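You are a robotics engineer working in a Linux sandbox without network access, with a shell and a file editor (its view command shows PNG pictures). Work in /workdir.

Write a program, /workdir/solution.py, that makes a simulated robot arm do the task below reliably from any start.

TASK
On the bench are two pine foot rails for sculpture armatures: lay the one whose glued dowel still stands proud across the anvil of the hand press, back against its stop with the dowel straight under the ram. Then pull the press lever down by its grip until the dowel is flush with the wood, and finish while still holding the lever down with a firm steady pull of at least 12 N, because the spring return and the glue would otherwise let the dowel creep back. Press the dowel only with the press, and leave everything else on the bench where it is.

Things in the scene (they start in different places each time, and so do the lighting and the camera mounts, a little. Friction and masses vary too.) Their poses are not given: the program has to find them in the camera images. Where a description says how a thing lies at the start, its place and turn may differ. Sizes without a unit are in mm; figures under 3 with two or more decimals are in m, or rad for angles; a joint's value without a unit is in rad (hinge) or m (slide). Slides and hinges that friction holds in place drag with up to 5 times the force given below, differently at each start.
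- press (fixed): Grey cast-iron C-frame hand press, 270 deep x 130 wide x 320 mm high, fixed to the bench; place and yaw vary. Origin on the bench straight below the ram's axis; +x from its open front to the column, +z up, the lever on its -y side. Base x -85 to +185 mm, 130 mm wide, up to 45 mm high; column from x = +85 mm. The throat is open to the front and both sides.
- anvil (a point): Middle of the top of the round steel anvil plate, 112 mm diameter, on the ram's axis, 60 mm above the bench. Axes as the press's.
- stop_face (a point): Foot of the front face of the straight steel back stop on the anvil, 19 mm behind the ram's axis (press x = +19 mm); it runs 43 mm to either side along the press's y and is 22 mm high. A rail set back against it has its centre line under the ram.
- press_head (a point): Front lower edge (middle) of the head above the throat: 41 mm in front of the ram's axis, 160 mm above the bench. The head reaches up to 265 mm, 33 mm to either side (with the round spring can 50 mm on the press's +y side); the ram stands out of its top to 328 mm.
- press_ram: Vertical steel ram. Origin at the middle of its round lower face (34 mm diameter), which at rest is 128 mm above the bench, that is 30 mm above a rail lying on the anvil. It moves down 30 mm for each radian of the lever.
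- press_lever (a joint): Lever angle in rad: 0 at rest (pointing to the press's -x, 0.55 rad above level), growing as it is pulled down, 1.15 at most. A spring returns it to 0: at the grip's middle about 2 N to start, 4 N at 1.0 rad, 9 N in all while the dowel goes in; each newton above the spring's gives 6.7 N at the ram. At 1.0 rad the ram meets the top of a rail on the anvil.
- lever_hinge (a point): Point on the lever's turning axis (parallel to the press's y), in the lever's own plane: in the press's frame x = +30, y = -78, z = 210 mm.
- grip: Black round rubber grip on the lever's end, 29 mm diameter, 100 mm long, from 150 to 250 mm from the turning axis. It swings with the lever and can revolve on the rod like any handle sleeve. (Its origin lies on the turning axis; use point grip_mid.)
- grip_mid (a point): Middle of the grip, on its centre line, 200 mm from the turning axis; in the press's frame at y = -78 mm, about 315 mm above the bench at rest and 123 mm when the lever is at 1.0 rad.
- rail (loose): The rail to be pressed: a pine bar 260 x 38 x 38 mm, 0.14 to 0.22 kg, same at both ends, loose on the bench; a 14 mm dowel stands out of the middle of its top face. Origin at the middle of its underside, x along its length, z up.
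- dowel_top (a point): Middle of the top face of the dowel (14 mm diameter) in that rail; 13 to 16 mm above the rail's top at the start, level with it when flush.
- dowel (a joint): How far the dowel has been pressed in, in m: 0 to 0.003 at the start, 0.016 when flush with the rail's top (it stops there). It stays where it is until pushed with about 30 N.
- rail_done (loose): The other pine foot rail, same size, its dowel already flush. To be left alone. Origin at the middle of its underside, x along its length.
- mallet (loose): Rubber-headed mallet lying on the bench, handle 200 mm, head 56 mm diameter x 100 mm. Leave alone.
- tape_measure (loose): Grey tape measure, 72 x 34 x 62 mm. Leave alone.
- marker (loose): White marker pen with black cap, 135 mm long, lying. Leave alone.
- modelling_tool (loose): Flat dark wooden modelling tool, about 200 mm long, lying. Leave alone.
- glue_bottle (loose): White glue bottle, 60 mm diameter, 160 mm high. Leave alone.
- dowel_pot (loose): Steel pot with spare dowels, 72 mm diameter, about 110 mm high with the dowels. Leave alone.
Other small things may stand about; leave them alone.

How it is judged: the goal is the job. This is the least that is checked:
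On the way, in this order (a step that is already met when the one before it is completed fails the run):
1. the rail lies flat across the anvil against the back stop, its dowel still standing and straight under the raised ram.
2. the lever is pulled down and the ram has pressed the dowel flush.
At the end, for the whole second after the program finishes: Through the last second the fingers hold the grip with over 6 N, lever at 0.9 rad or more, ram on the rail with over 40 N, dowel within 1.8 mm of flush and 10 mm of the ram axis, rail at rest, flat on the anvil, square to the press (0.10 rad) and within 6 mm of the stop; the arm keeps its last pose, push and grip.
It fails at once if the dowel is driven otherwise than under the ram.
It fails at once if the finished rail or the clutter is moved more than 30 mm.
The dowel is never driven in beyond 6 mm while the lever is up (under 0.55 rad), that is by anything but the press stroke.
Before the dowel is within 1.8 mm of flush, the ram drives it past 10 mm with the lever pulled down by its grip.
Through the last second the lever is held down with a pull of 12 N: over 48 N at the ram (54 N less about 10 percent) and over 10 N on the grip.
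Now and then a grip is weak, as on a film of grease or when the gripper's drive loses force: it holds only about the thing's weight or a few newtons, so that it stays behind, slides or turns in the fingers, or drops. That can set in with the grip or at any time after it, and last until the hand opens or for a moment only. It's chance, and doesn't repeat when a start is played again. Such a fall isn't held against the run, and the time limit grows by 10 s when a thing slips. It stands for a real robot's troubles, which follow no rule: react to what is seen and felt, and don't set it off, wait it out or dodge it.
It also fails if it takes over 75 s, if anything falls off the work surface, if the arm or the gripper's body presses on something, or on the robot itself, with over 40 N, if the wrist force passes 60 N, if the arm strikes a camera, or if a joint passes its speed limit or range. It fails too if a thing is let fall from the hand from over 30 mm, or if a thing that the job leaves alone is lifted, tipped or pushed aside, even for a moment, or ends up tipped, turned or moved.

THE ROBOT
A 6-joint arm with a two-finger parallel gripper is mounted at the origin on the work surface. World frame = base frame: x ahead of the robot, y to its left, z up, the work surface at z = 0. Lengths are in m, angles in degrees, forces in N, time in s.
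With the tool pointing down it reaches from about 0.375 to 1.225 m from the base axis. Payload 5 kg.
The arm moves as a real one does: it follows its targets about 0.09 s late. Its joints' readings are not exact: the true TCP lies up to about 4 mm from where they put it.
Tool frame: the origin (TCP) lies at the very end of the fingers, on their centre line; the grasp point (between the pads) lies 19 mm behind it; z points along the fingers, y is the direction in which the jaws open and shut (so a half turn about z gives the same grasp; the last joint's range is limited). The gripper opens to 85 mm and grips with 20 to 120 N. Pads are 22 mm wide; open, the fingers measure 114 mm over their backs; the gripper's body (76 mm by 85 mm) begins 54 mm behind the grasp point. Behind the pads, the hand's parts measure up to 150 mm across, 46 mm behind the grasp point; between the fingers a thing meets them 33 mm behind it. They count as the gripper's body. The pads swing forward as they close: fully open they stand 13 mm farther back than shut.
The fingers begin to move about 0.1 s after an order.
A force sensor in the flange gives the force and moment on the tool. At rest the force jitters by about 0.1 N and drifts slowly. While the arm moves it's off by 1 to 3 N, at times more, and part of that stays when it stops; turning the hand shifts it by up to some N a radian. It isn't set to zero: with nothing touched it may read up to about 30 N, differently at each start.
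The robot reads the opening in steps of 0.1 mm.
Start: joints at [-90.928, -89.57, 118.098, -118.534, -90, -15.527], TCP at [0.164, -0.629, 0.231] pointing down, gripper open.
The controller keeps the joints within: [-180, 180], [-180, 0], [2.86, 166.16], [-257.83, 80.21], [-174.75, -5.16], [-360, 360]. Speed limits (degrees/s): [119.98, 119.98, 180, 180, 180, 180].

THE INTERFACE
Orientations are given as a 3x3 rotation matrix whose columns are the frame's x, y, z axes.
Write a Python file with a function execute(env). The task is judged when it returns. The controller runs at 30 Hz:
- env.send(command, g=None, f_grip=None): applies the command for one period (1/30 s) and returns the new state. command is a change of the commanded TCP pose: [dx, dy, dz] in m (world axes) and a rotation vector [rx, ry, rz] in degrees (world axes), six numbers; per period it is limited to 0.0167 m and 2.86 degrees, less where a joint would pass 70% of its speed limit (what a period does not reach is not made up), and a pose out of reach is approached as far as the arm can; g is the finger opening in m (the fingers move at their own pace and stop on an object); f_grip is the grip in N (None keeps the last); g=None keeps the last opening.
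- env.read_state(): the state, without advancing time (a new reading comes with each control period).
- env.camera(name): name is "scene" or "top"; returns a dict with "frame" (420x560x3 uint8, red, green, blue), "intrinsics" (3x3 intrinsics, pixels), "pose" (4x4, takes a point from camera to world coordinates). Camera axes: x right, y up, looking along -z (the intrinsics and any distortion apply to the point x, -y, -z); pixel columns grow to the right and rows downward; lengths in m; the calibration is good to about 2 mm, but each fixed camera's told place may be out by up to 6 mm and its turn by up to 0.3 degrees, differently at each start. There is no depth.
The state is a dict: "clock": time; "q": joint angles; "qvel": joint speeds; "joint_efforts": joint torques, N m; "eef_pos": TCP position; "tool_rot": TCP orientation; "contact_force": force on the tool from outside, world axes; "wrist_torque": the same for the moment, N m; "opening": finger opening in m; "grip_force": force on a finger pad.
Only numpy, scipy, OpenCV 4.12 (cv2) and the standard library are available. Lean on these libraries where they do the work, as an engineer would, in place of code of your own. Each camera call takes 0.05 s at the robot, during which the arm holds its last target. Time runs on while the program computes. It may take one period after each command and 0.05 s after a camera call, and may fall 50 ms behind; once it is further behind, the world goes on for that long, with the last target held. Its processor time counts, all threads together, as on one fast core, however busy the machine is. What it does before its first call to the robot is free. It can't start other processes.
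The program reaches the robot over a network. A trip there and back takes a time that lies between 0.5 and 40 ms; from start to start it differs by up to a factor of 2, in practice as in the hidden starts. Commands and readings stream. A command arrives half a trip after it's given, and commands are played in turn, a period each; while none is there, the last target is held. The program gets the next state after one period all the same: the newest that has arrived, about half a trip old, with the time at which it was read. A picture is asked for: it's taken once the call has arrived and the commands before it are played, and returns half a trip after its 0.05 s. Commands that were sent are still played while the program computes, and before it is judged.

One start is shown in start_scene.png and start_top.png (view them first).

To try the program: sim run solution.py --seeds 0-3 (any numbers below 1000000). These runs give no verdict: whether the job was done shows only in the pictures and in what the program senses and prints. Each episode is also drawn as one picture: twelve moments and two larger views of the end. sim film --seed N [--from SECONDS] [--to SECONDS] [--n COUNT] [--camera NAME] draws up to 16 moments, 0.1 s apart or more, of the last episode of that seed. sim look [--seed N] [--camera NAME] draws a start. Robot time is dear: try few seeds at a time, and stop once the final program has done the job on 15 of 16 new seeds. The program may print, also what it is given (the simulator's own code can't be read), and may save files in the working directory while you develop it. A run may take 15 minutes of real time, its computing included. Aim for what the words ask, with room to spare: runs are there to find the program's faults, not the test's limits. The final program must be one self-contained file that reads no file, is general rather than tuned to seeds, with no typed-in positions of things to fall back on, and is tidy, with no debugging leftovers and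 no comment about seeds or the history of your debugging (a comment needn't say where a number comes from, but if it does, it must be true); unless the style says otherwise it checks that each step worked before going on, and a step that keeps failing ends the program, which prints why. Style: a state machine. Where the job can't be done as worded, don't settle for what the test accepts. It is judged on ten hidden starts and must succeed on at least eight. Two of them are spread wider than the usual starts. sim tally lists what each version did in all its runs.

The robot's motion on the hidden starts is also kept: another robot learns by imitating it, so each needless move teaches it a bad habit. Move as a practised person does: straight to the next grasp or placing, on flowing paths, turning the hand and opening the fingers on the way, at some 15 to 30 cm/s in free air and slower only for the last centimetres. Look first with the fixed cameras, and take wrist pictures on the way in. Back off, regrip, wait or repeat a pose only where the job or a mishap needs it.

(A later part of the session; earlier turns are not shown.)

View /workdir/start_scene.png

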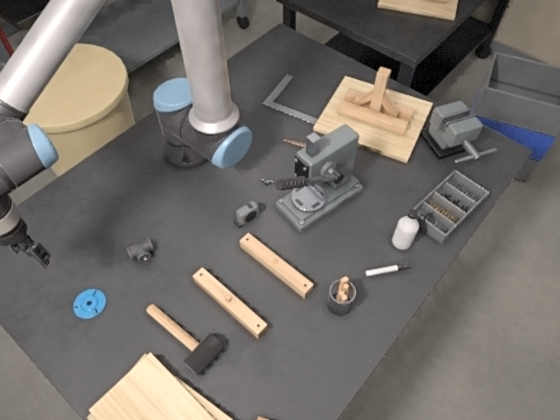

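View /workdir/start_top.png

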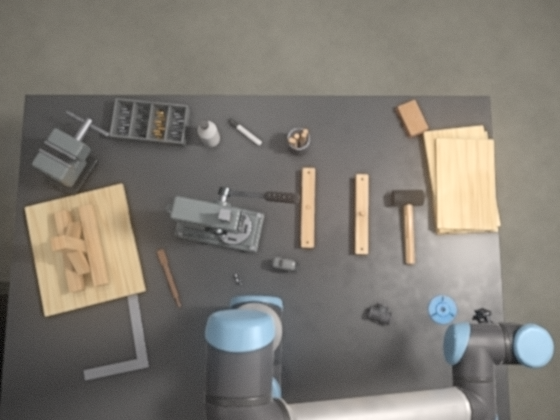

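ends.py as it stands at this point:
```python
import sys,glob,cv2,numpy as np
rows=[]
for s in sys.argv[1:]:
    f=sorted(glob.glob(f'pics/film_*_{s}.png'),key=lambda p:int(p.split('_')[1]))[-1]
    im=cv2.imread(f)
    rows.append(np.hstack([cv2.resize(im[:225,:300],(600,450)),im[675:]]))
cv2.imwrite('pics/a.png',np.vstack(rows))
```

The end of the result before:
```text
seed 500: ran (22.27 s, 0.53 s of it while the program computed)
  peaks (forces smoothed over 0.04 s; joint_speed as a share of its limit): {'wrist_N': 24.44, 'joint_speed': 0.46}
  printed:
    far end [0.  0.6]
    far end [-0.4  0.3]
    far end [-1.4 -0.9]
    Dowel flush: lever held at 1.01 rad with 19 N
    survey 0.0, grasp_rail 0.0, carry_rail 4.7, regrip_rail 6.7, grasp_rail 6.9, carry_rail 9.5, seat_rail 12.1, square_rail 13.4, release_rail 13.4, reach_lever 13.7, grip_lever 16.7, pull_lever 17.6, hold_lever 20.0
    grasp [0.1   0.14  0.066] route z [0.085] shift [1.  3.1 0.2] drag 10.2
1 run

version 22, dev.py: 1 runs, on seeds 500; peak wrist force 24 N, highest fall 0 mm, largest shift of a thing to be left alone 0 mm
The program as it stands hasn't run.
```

```bash
cd /workdir && sim run solution.py --seeds 600-603 | grep -v drawn; python3 ends.py 600 601 602 603; sim tally | tail -1
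```

View /workdir/pics/a.png

```text
seed 600: ran (23.41 s, 0.42 s of it while the program computed)
  peaks (forces smoothed over 0.04 s; joint_speed as a share of its limit): {'wrist_N': 28.08, 'joint_speed': 0.47}
  printed:
    carrying the rail: it shifted in the fingers; trying again
    Dowel flush: lever held at 1.01 rad with 19 N
seed 601: ran (17.12 s, 0.42 s of it while the program computed)
  peaks (forces smoothed over 0.04 s; joint_speed as a share of its limit): {'wrist_N': 21.63, 'joint_speed': 0.47}
  printed:
    Dowel flush: lever held at 1.01 rad with 19 N
seed 602: ran (17.26 s, 0.46 s of it while the program computed)
  peaks (forces smoothed over 0.04 s; joint_speed as a share of its limit): {'wrist_N': 20.11, 'joint_speed': 0.5}
  printed:
    Dowel flush: lever held at 1.01 rad with 19 N
seed 603: ran (17.37 s, 0.49 s of it while the program computed)
  peaks (forces smoothed over 0.04 s; joint_speed as a share of its limit): {'wrist_N': 22.5, 'joint_speed': 0.45}
  printed:
    Dowel flush: lever held at 1.00 rad with 19 N
4 run
version 23, solution.py as it stands: 4 runs, on seeds 600-603; peak wrist force 28 N, highest fall 0 mm, largest shift of a thing to be left alone 0 mm
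```

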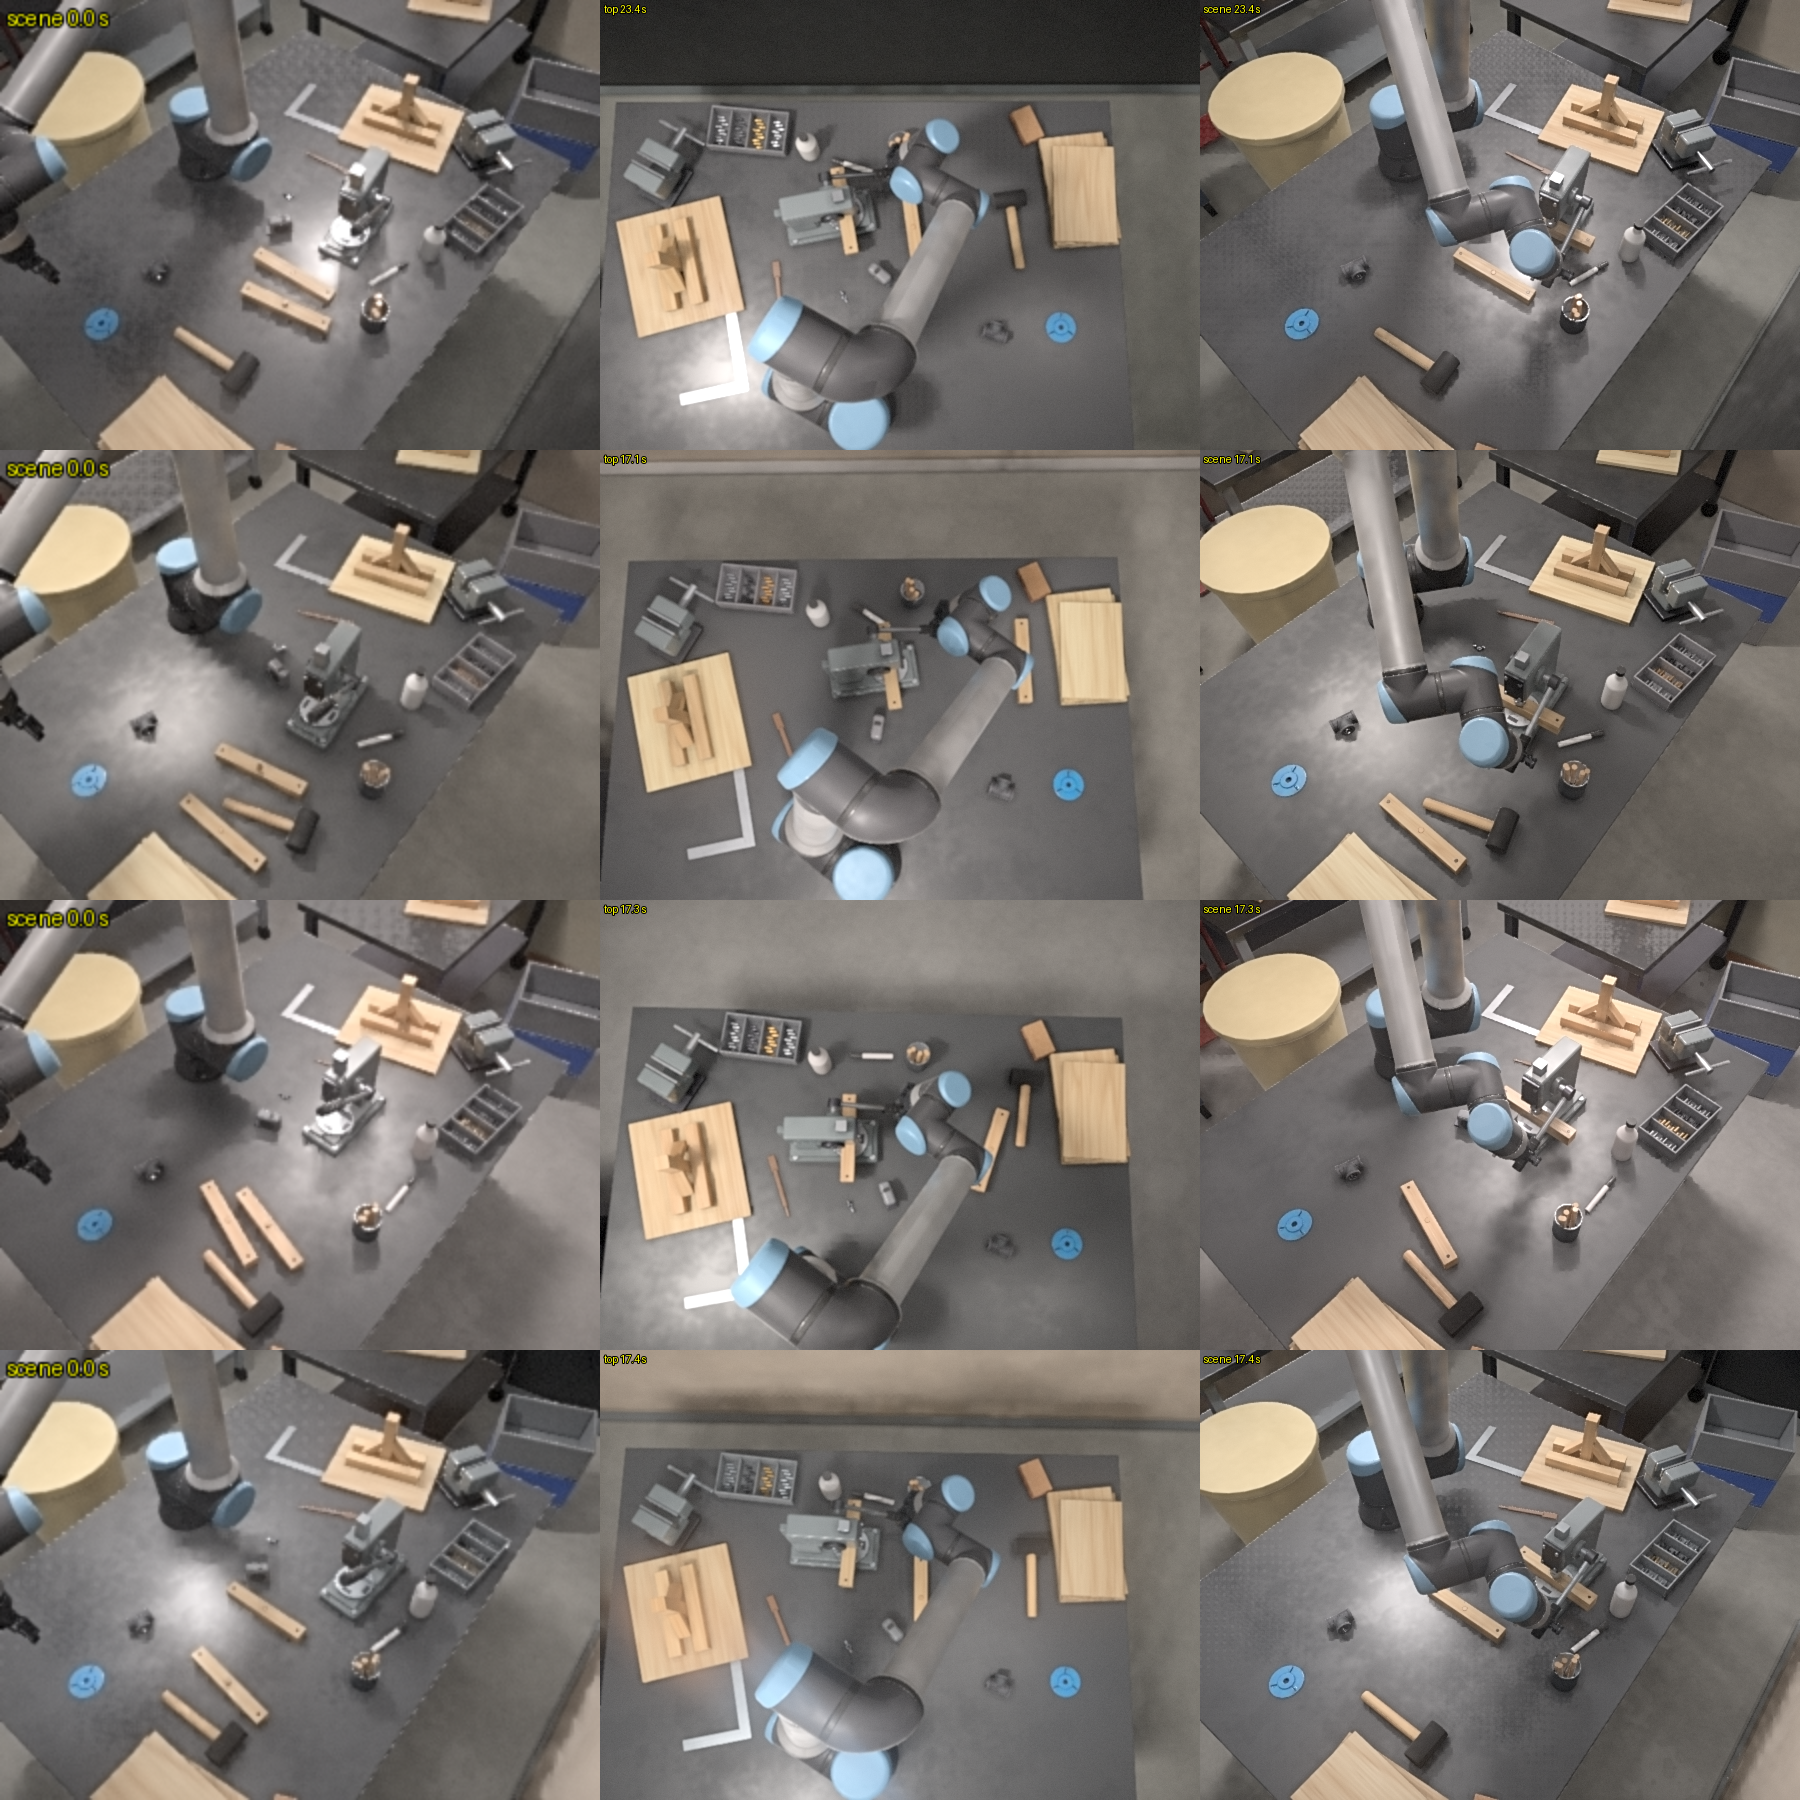

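```bash
cd /workdir && sim run solution.py --seeds 604-607 | grep -v drawn; python3 ends.py 604 605 606 607; sim tally | tail -1
```

View /workdir/pics/a.png

```text
seed 604: ran (17.67 s, 0.49 s of it while the program computed)
  peaks (forces smoothed over 0.04 s; joint_speed as a share of its limit): {'wrist_N': 21.86, 'joint_speed': 0.45}
  printed:
    Dowel flush: lever held at 1.01 rad with 19 N
seed 605: ran (17.68 s, 0.47 s of it while the program computed)
  peaks (forces smoothed over 0.04 s; joint_speed as a share of its limit): {'wrist_N': 21.7, 'joint_speed': 0.46}
  printed:
    Dowel flush: lever held at 1.01 rad with 19 N
seed 606: ran (17.52 s, 0.58 s of it while the program computed)
  peaks (forces smoothed over 0.04 s; joint_speed as a share of its limit): {'wrist_N': 21.75, 'joint_speed': 0.45}
  printed:
    Dowel flush: lever held at 1.01 rad with 20 N
seed 607: ran (18.07 s, 0.53 s of it while the program computed)
  peaks (forces smoothed over 0.04 s; joint_speed as a share of its limit): {'wrist_N': 24.54, 'joint_speed': 0.49}
  printed:
    Dowel flush: lever held at 1.01 rad with 19 N
4 run
version 23, solution.py as it stands: 8 runs, on seeds 600-607; peak wrist force 28 N, highest fall 0 mm, largest shift of a thing to be left alone 0 mm
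```

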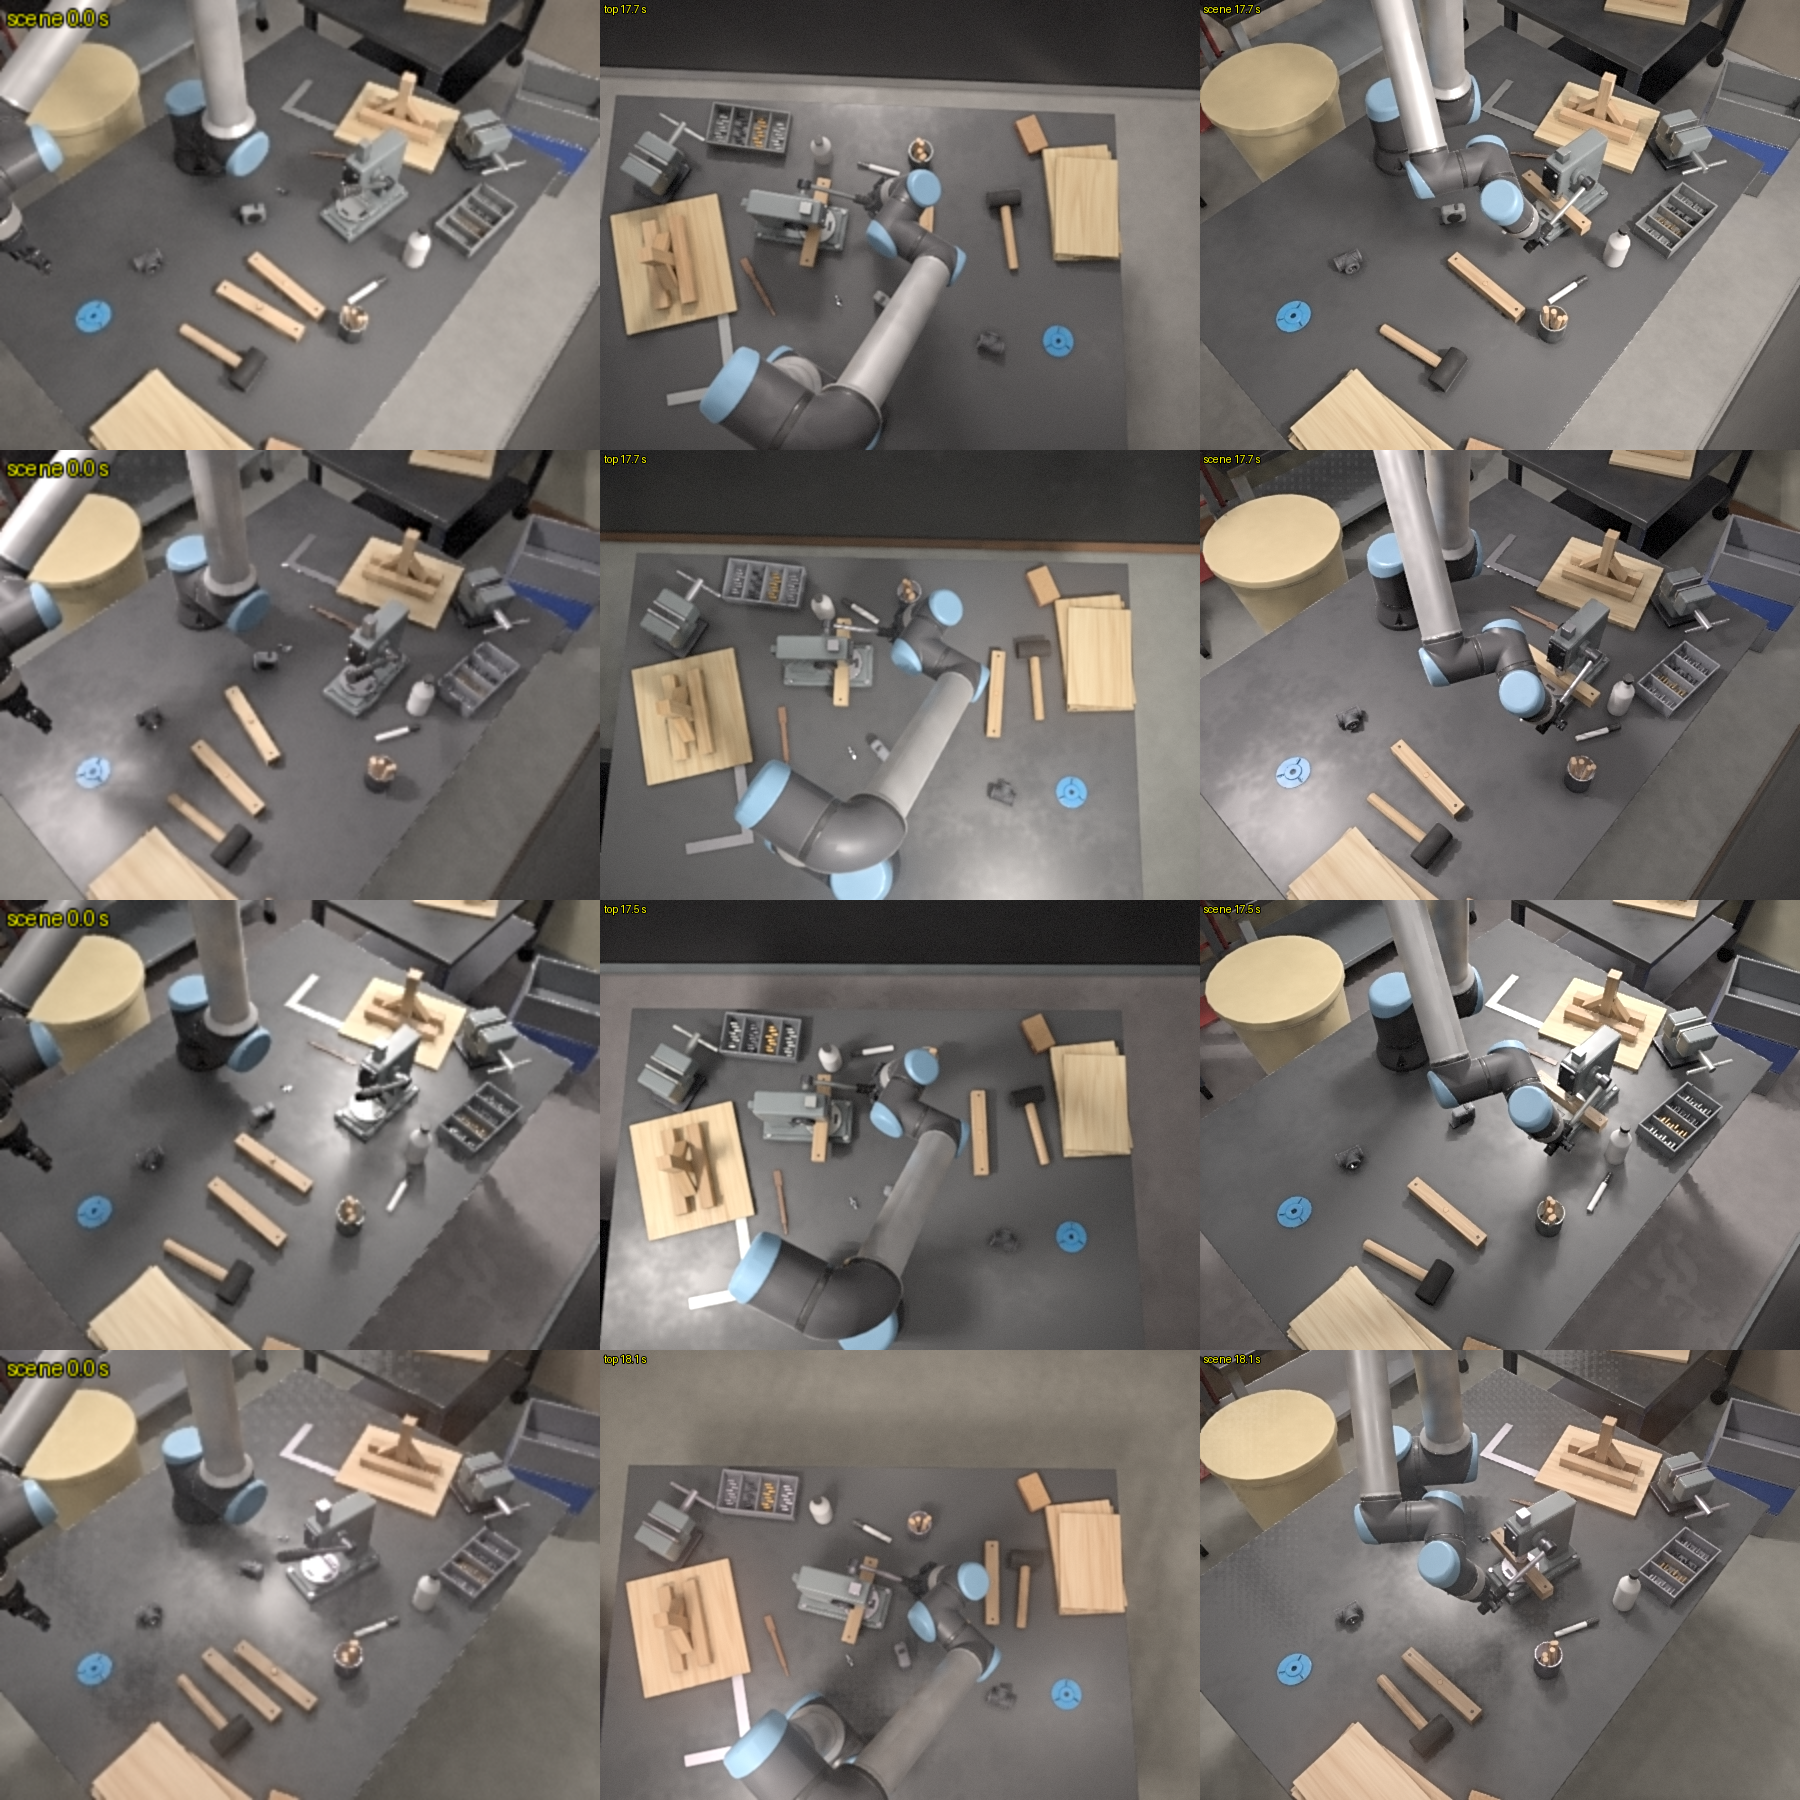

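```bash
cd /workdir && sim run solution.py --seeds 608-611 | grep -v drawn; python3 ends.py 608 609 610 611; sim tally | tail -1
```

View /workdir/pics/a.png

```text
seed 608: ran (17.27 s, 0.47 s of it while the program computed)
  peaks (forces smoothed over 0.04 s; joint_speed as a share of its limit): {'wrist_N': 22.03, 'joint_speed': 0.46}
  printed:
    Dowel flush: lever held at 1.01 rad with 19 N
seed 609: ran (16.79 s, 0.47 s of it while the program computed)
  peaks (forces smoothed over 0.04 s; joint_speed as a share of its limit): {'wrist_N': 20.32, 'joint_speed': 0.49}
  printed:
    Dowel flush: lever held at 1.01 rad with 19 N
seed 610: ran (21.92 s, 0.47 s of it while the program computed)
  peaks (forces smoothed over 0.04 s; joint_speed as a share of its limit): {'wrist_N': 32.98, 'joint_speed': 0.51}
  printed:
    carrying the rail: it shifted in the fingers; trying again
    carrying the rail: it shifted in the fingers; trying again
    Dowel flush: lever held at 1.01 rad with 19 N
seed 611: ran (17.37 s, 0.46 s of it while the program computed)
  peaks (forces smoothed over 0.04 s; joint_speed as a share of its limit): {'wrist_N': 21.91, 'joint_speed': 0.44}
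  printed:
    Dowel flush: lever held at 1.01 rad with 19 N
4 run
version 23, solution.py as it stands: 12 runs, on seeds 600-611; peak wrist force 33 N, highest fall 0 mm, largest shift of a thing to be left alone 0 mm
```

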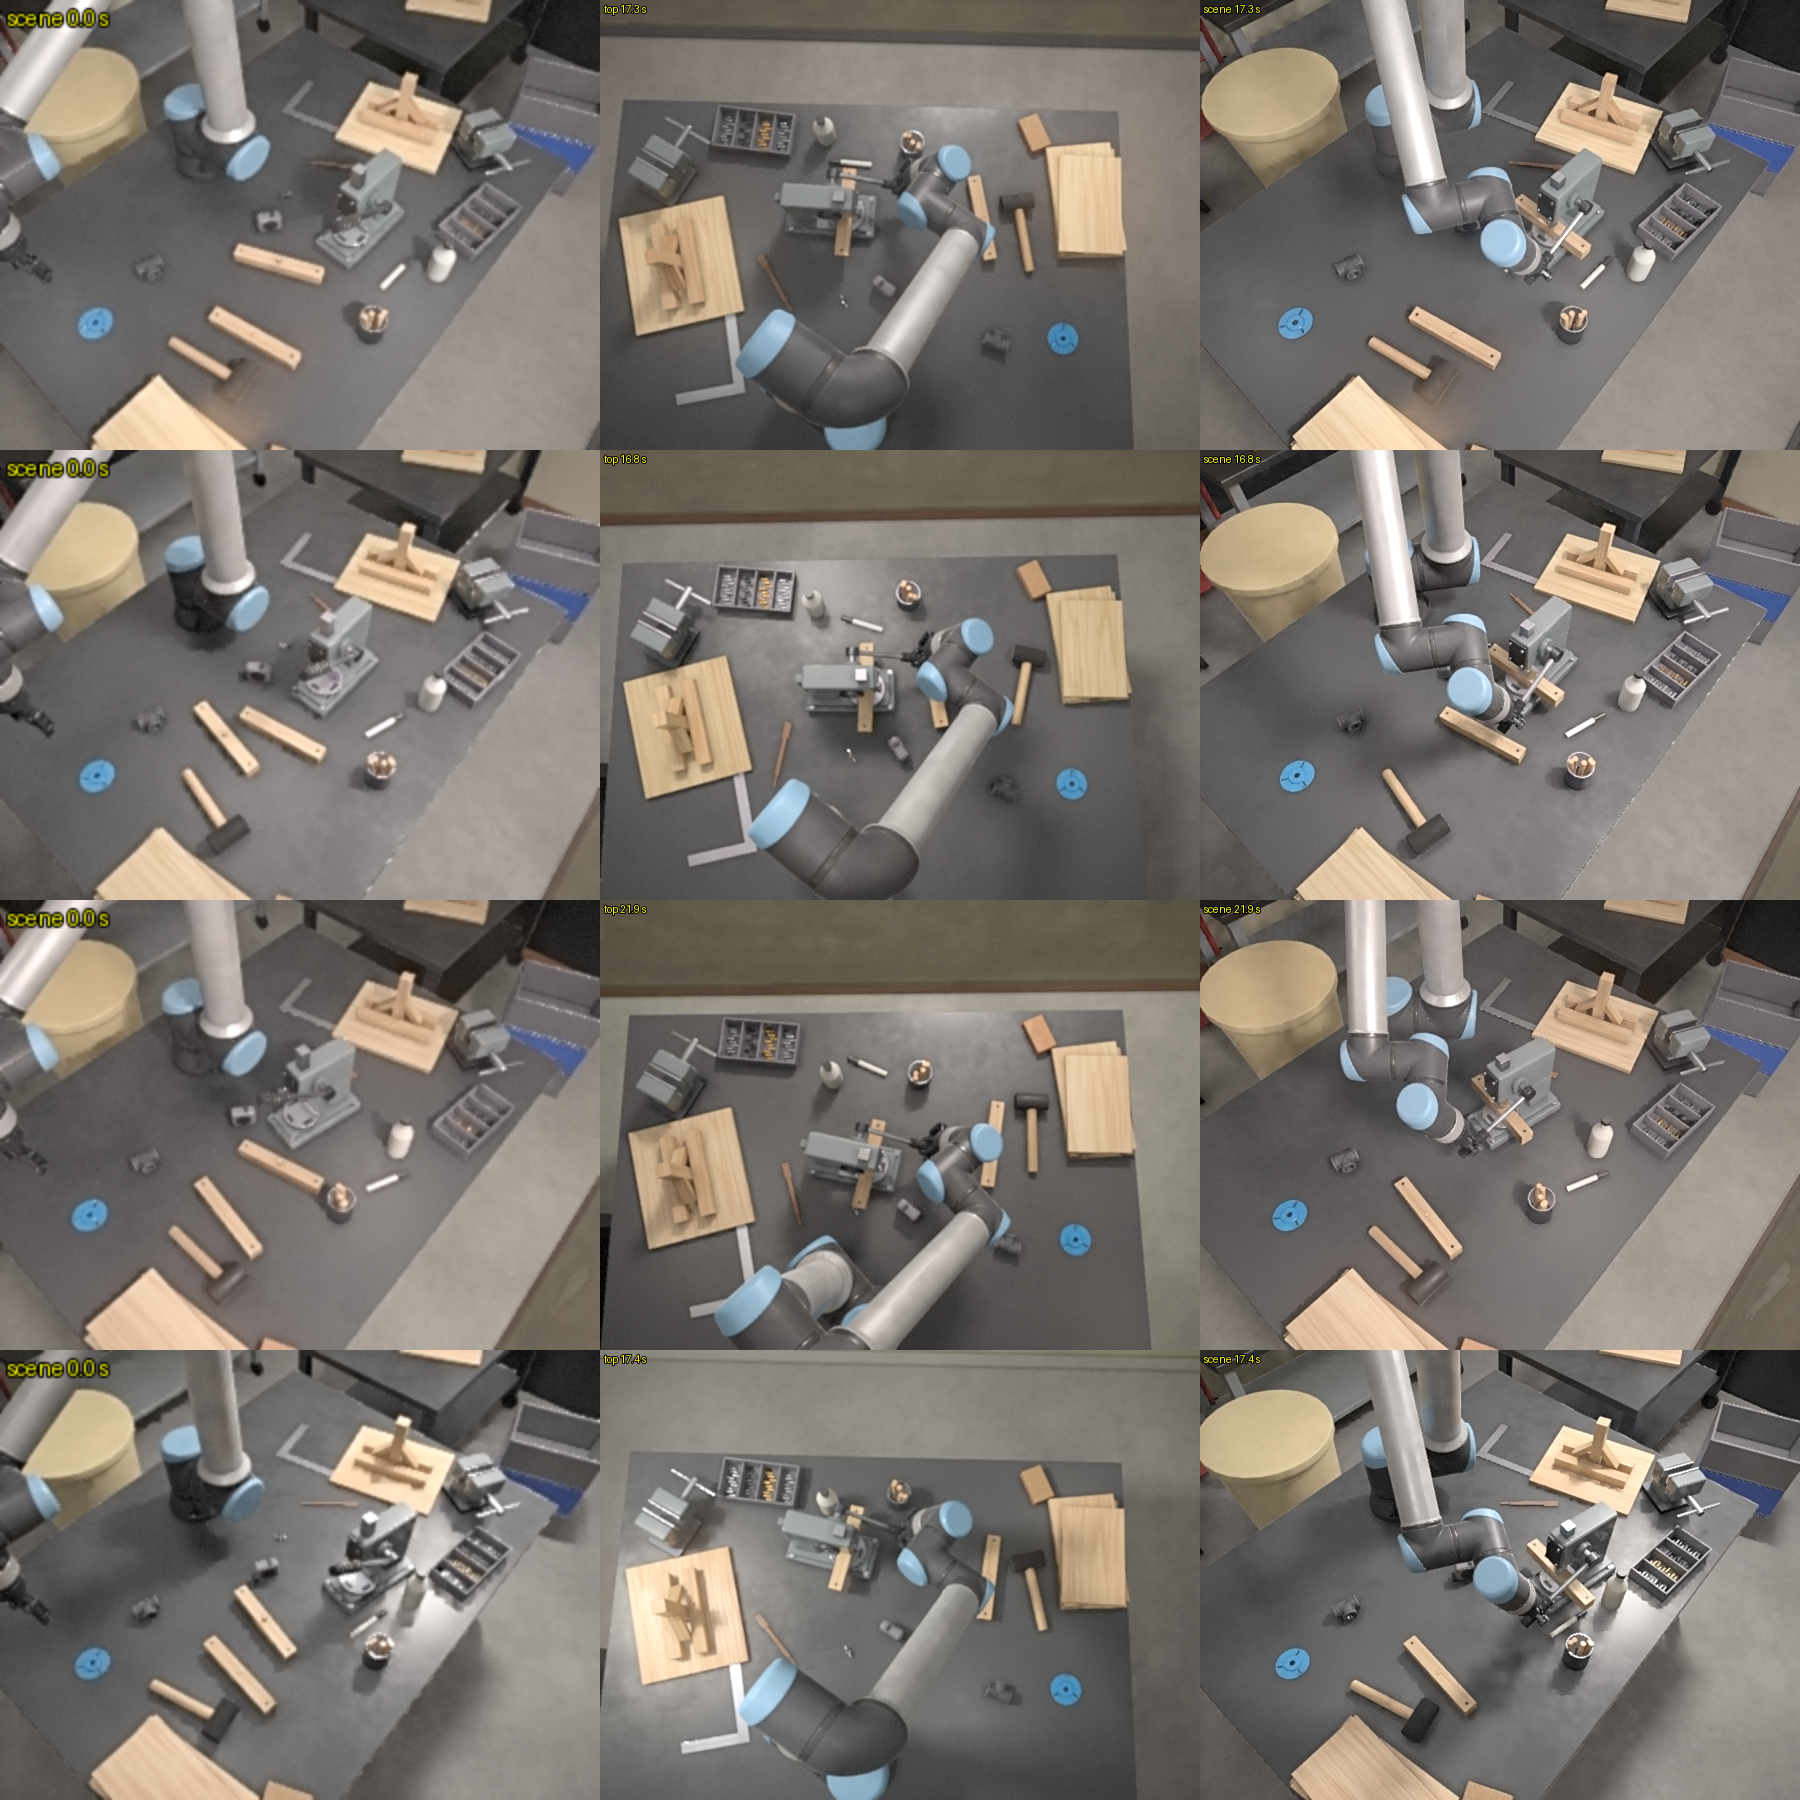

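```bash
cd /workdir && sim run solution.py --seeds 612-615 | grep -v drawn; python3 ends.py 612 613 614 615; sim tally | tail -9
```

View /workdir/pics/a.png

```text
seed 612: ran (17.81 s, 0.5 s of it while the program computed)
  peaks (forces smoothed over 0.04 s; joint_speed as a share of its limit): {'wrist_N': 22.81, 'joint_speed': 0.44}
  printed:
    Dowel flush: lever held at 1.01 rad with 19 N
seed 613: ran (18.4 s, 0.46 s of it while the program computed)
  peaks (forces smoothed over 0.04 s; joint_speed as a share of its limit): {'wrist_N': 19.65, 'joint_speed': 0.45}
  printed:
    Dowel flush: lever held at 1.01 rad with 19 N
seed 614: ran (17.57 s, 0.38 s of it while the program computed)
  peaks (forces smoothed over 0.04 s; joint_speed as a share of its limit): {'wrist_N': 21.91, 'joint_speed': 0.47}
  printed:
    Dowel flush: lever held at 1.01 rad with 19 N
seed 615: ran (17.74 s, 0.37 s of it while the program computed)
  peaks (forces smoothed over 0.04 s; joint_speed as a share of its limit): {'wrist_N': 20.83, 'joint_speed': 0.45}
  printed:
    Dowel flush: lever held at 1.01 rad with 19 N
4 run
version 15, dev.py: 2 runs, on seeds 174,198; peak wrist force 25 N, highest fall 0 mm, largest shift of a thing to be left alone 0 mm
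version 16, dev.py: 4 runs, on seeds 200-203; peak wrist force 23 N, highest fall 0 mm, largest shift of a thing to be left alone 0 mm
version 17, solution.py: 8 runs, on seeds 300-307; peak wrist force 34 N, highest fall 0 mm, largest shift of a thing to be left alone 0 mm
version 18, solution.py: 4 runs, on seeds 400-403; peak wrist force 23 N, highest fall 0 mm, largest shift of a thing to be left alone 0 mm
version 19, dev.py: 1 runs, on seeds 191; peak wrist force 22 N, highest fall 0 mm, largest shift of a thing to be left alone 26 mm
version 20, dev.py: 3 runs, on seeds 163,178,188; peak wrist force 22 N, highest fall 0 mm, largest shift of a thing to be left alone 0 mm
version 21, solution.py: 4 runs, on seeds 500-503; peak wrist force 31 N, highest fall 0 mm, largest shift of a thing to be left alone 0 mm
version 22, dev.py: 1 runs, on seeds 500; peak wrist force 24 N, highest fall 0 mm, largest shift of a thing to be left alone 0 mm
version 23, solution.py as it stands: 16 runs, on seeds 600-615; peak wrist force 33 N, highest fall 0 mm, largest shift of a thing to be left alone 0 mm
```

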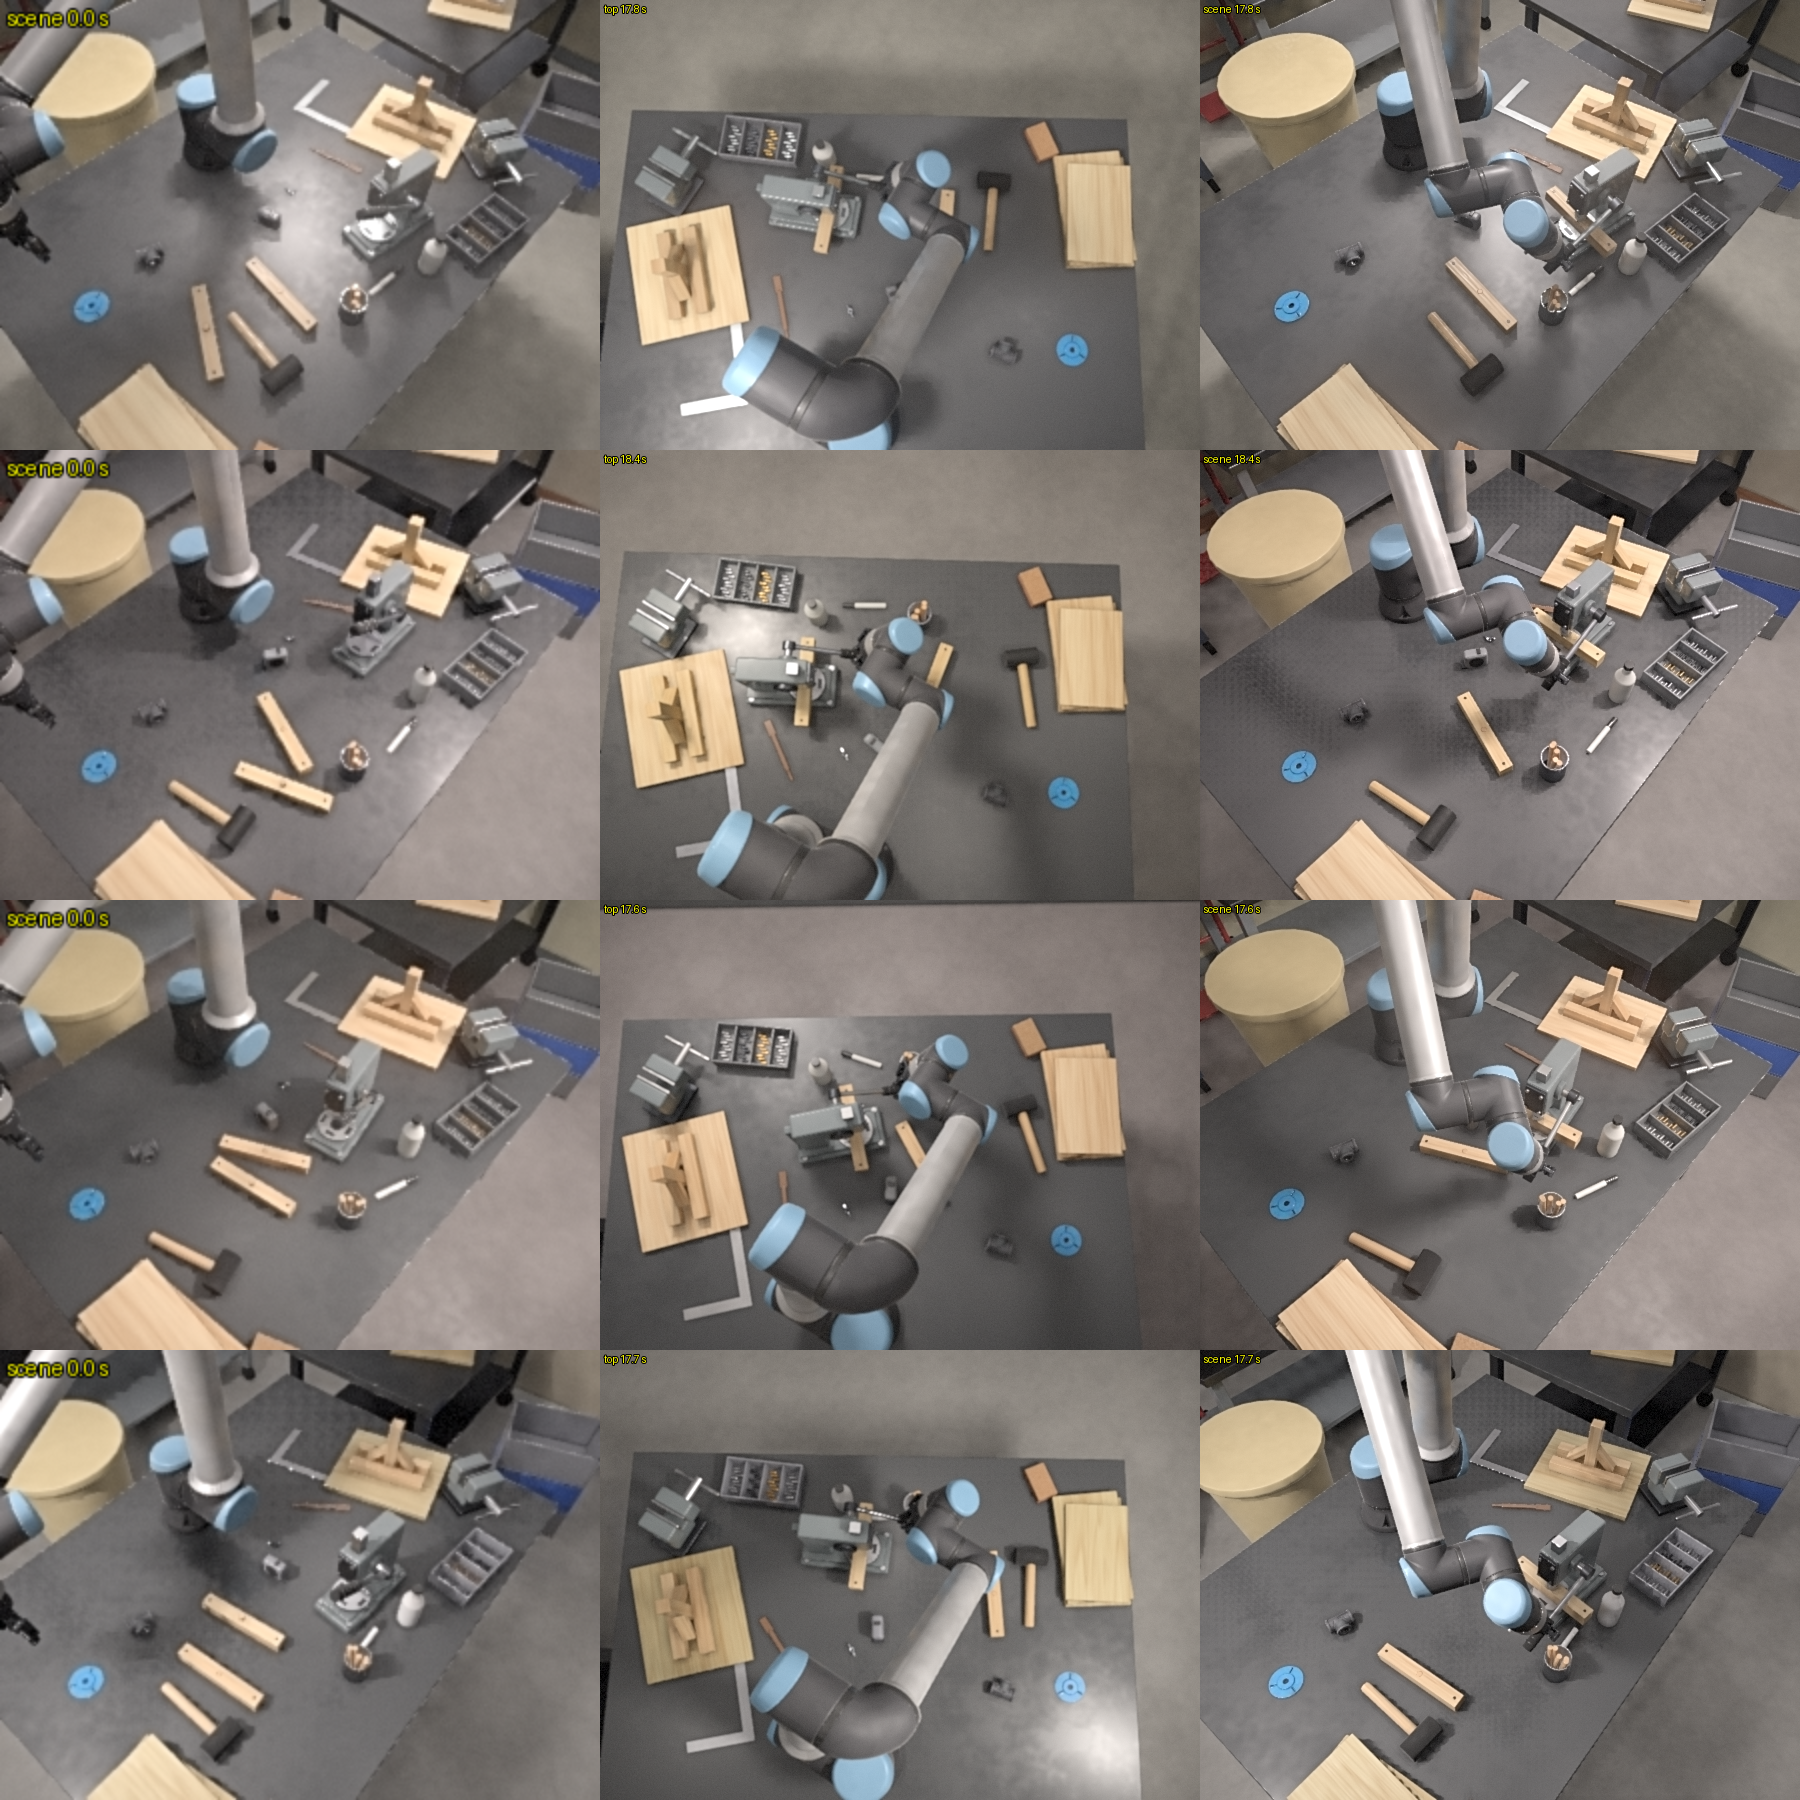

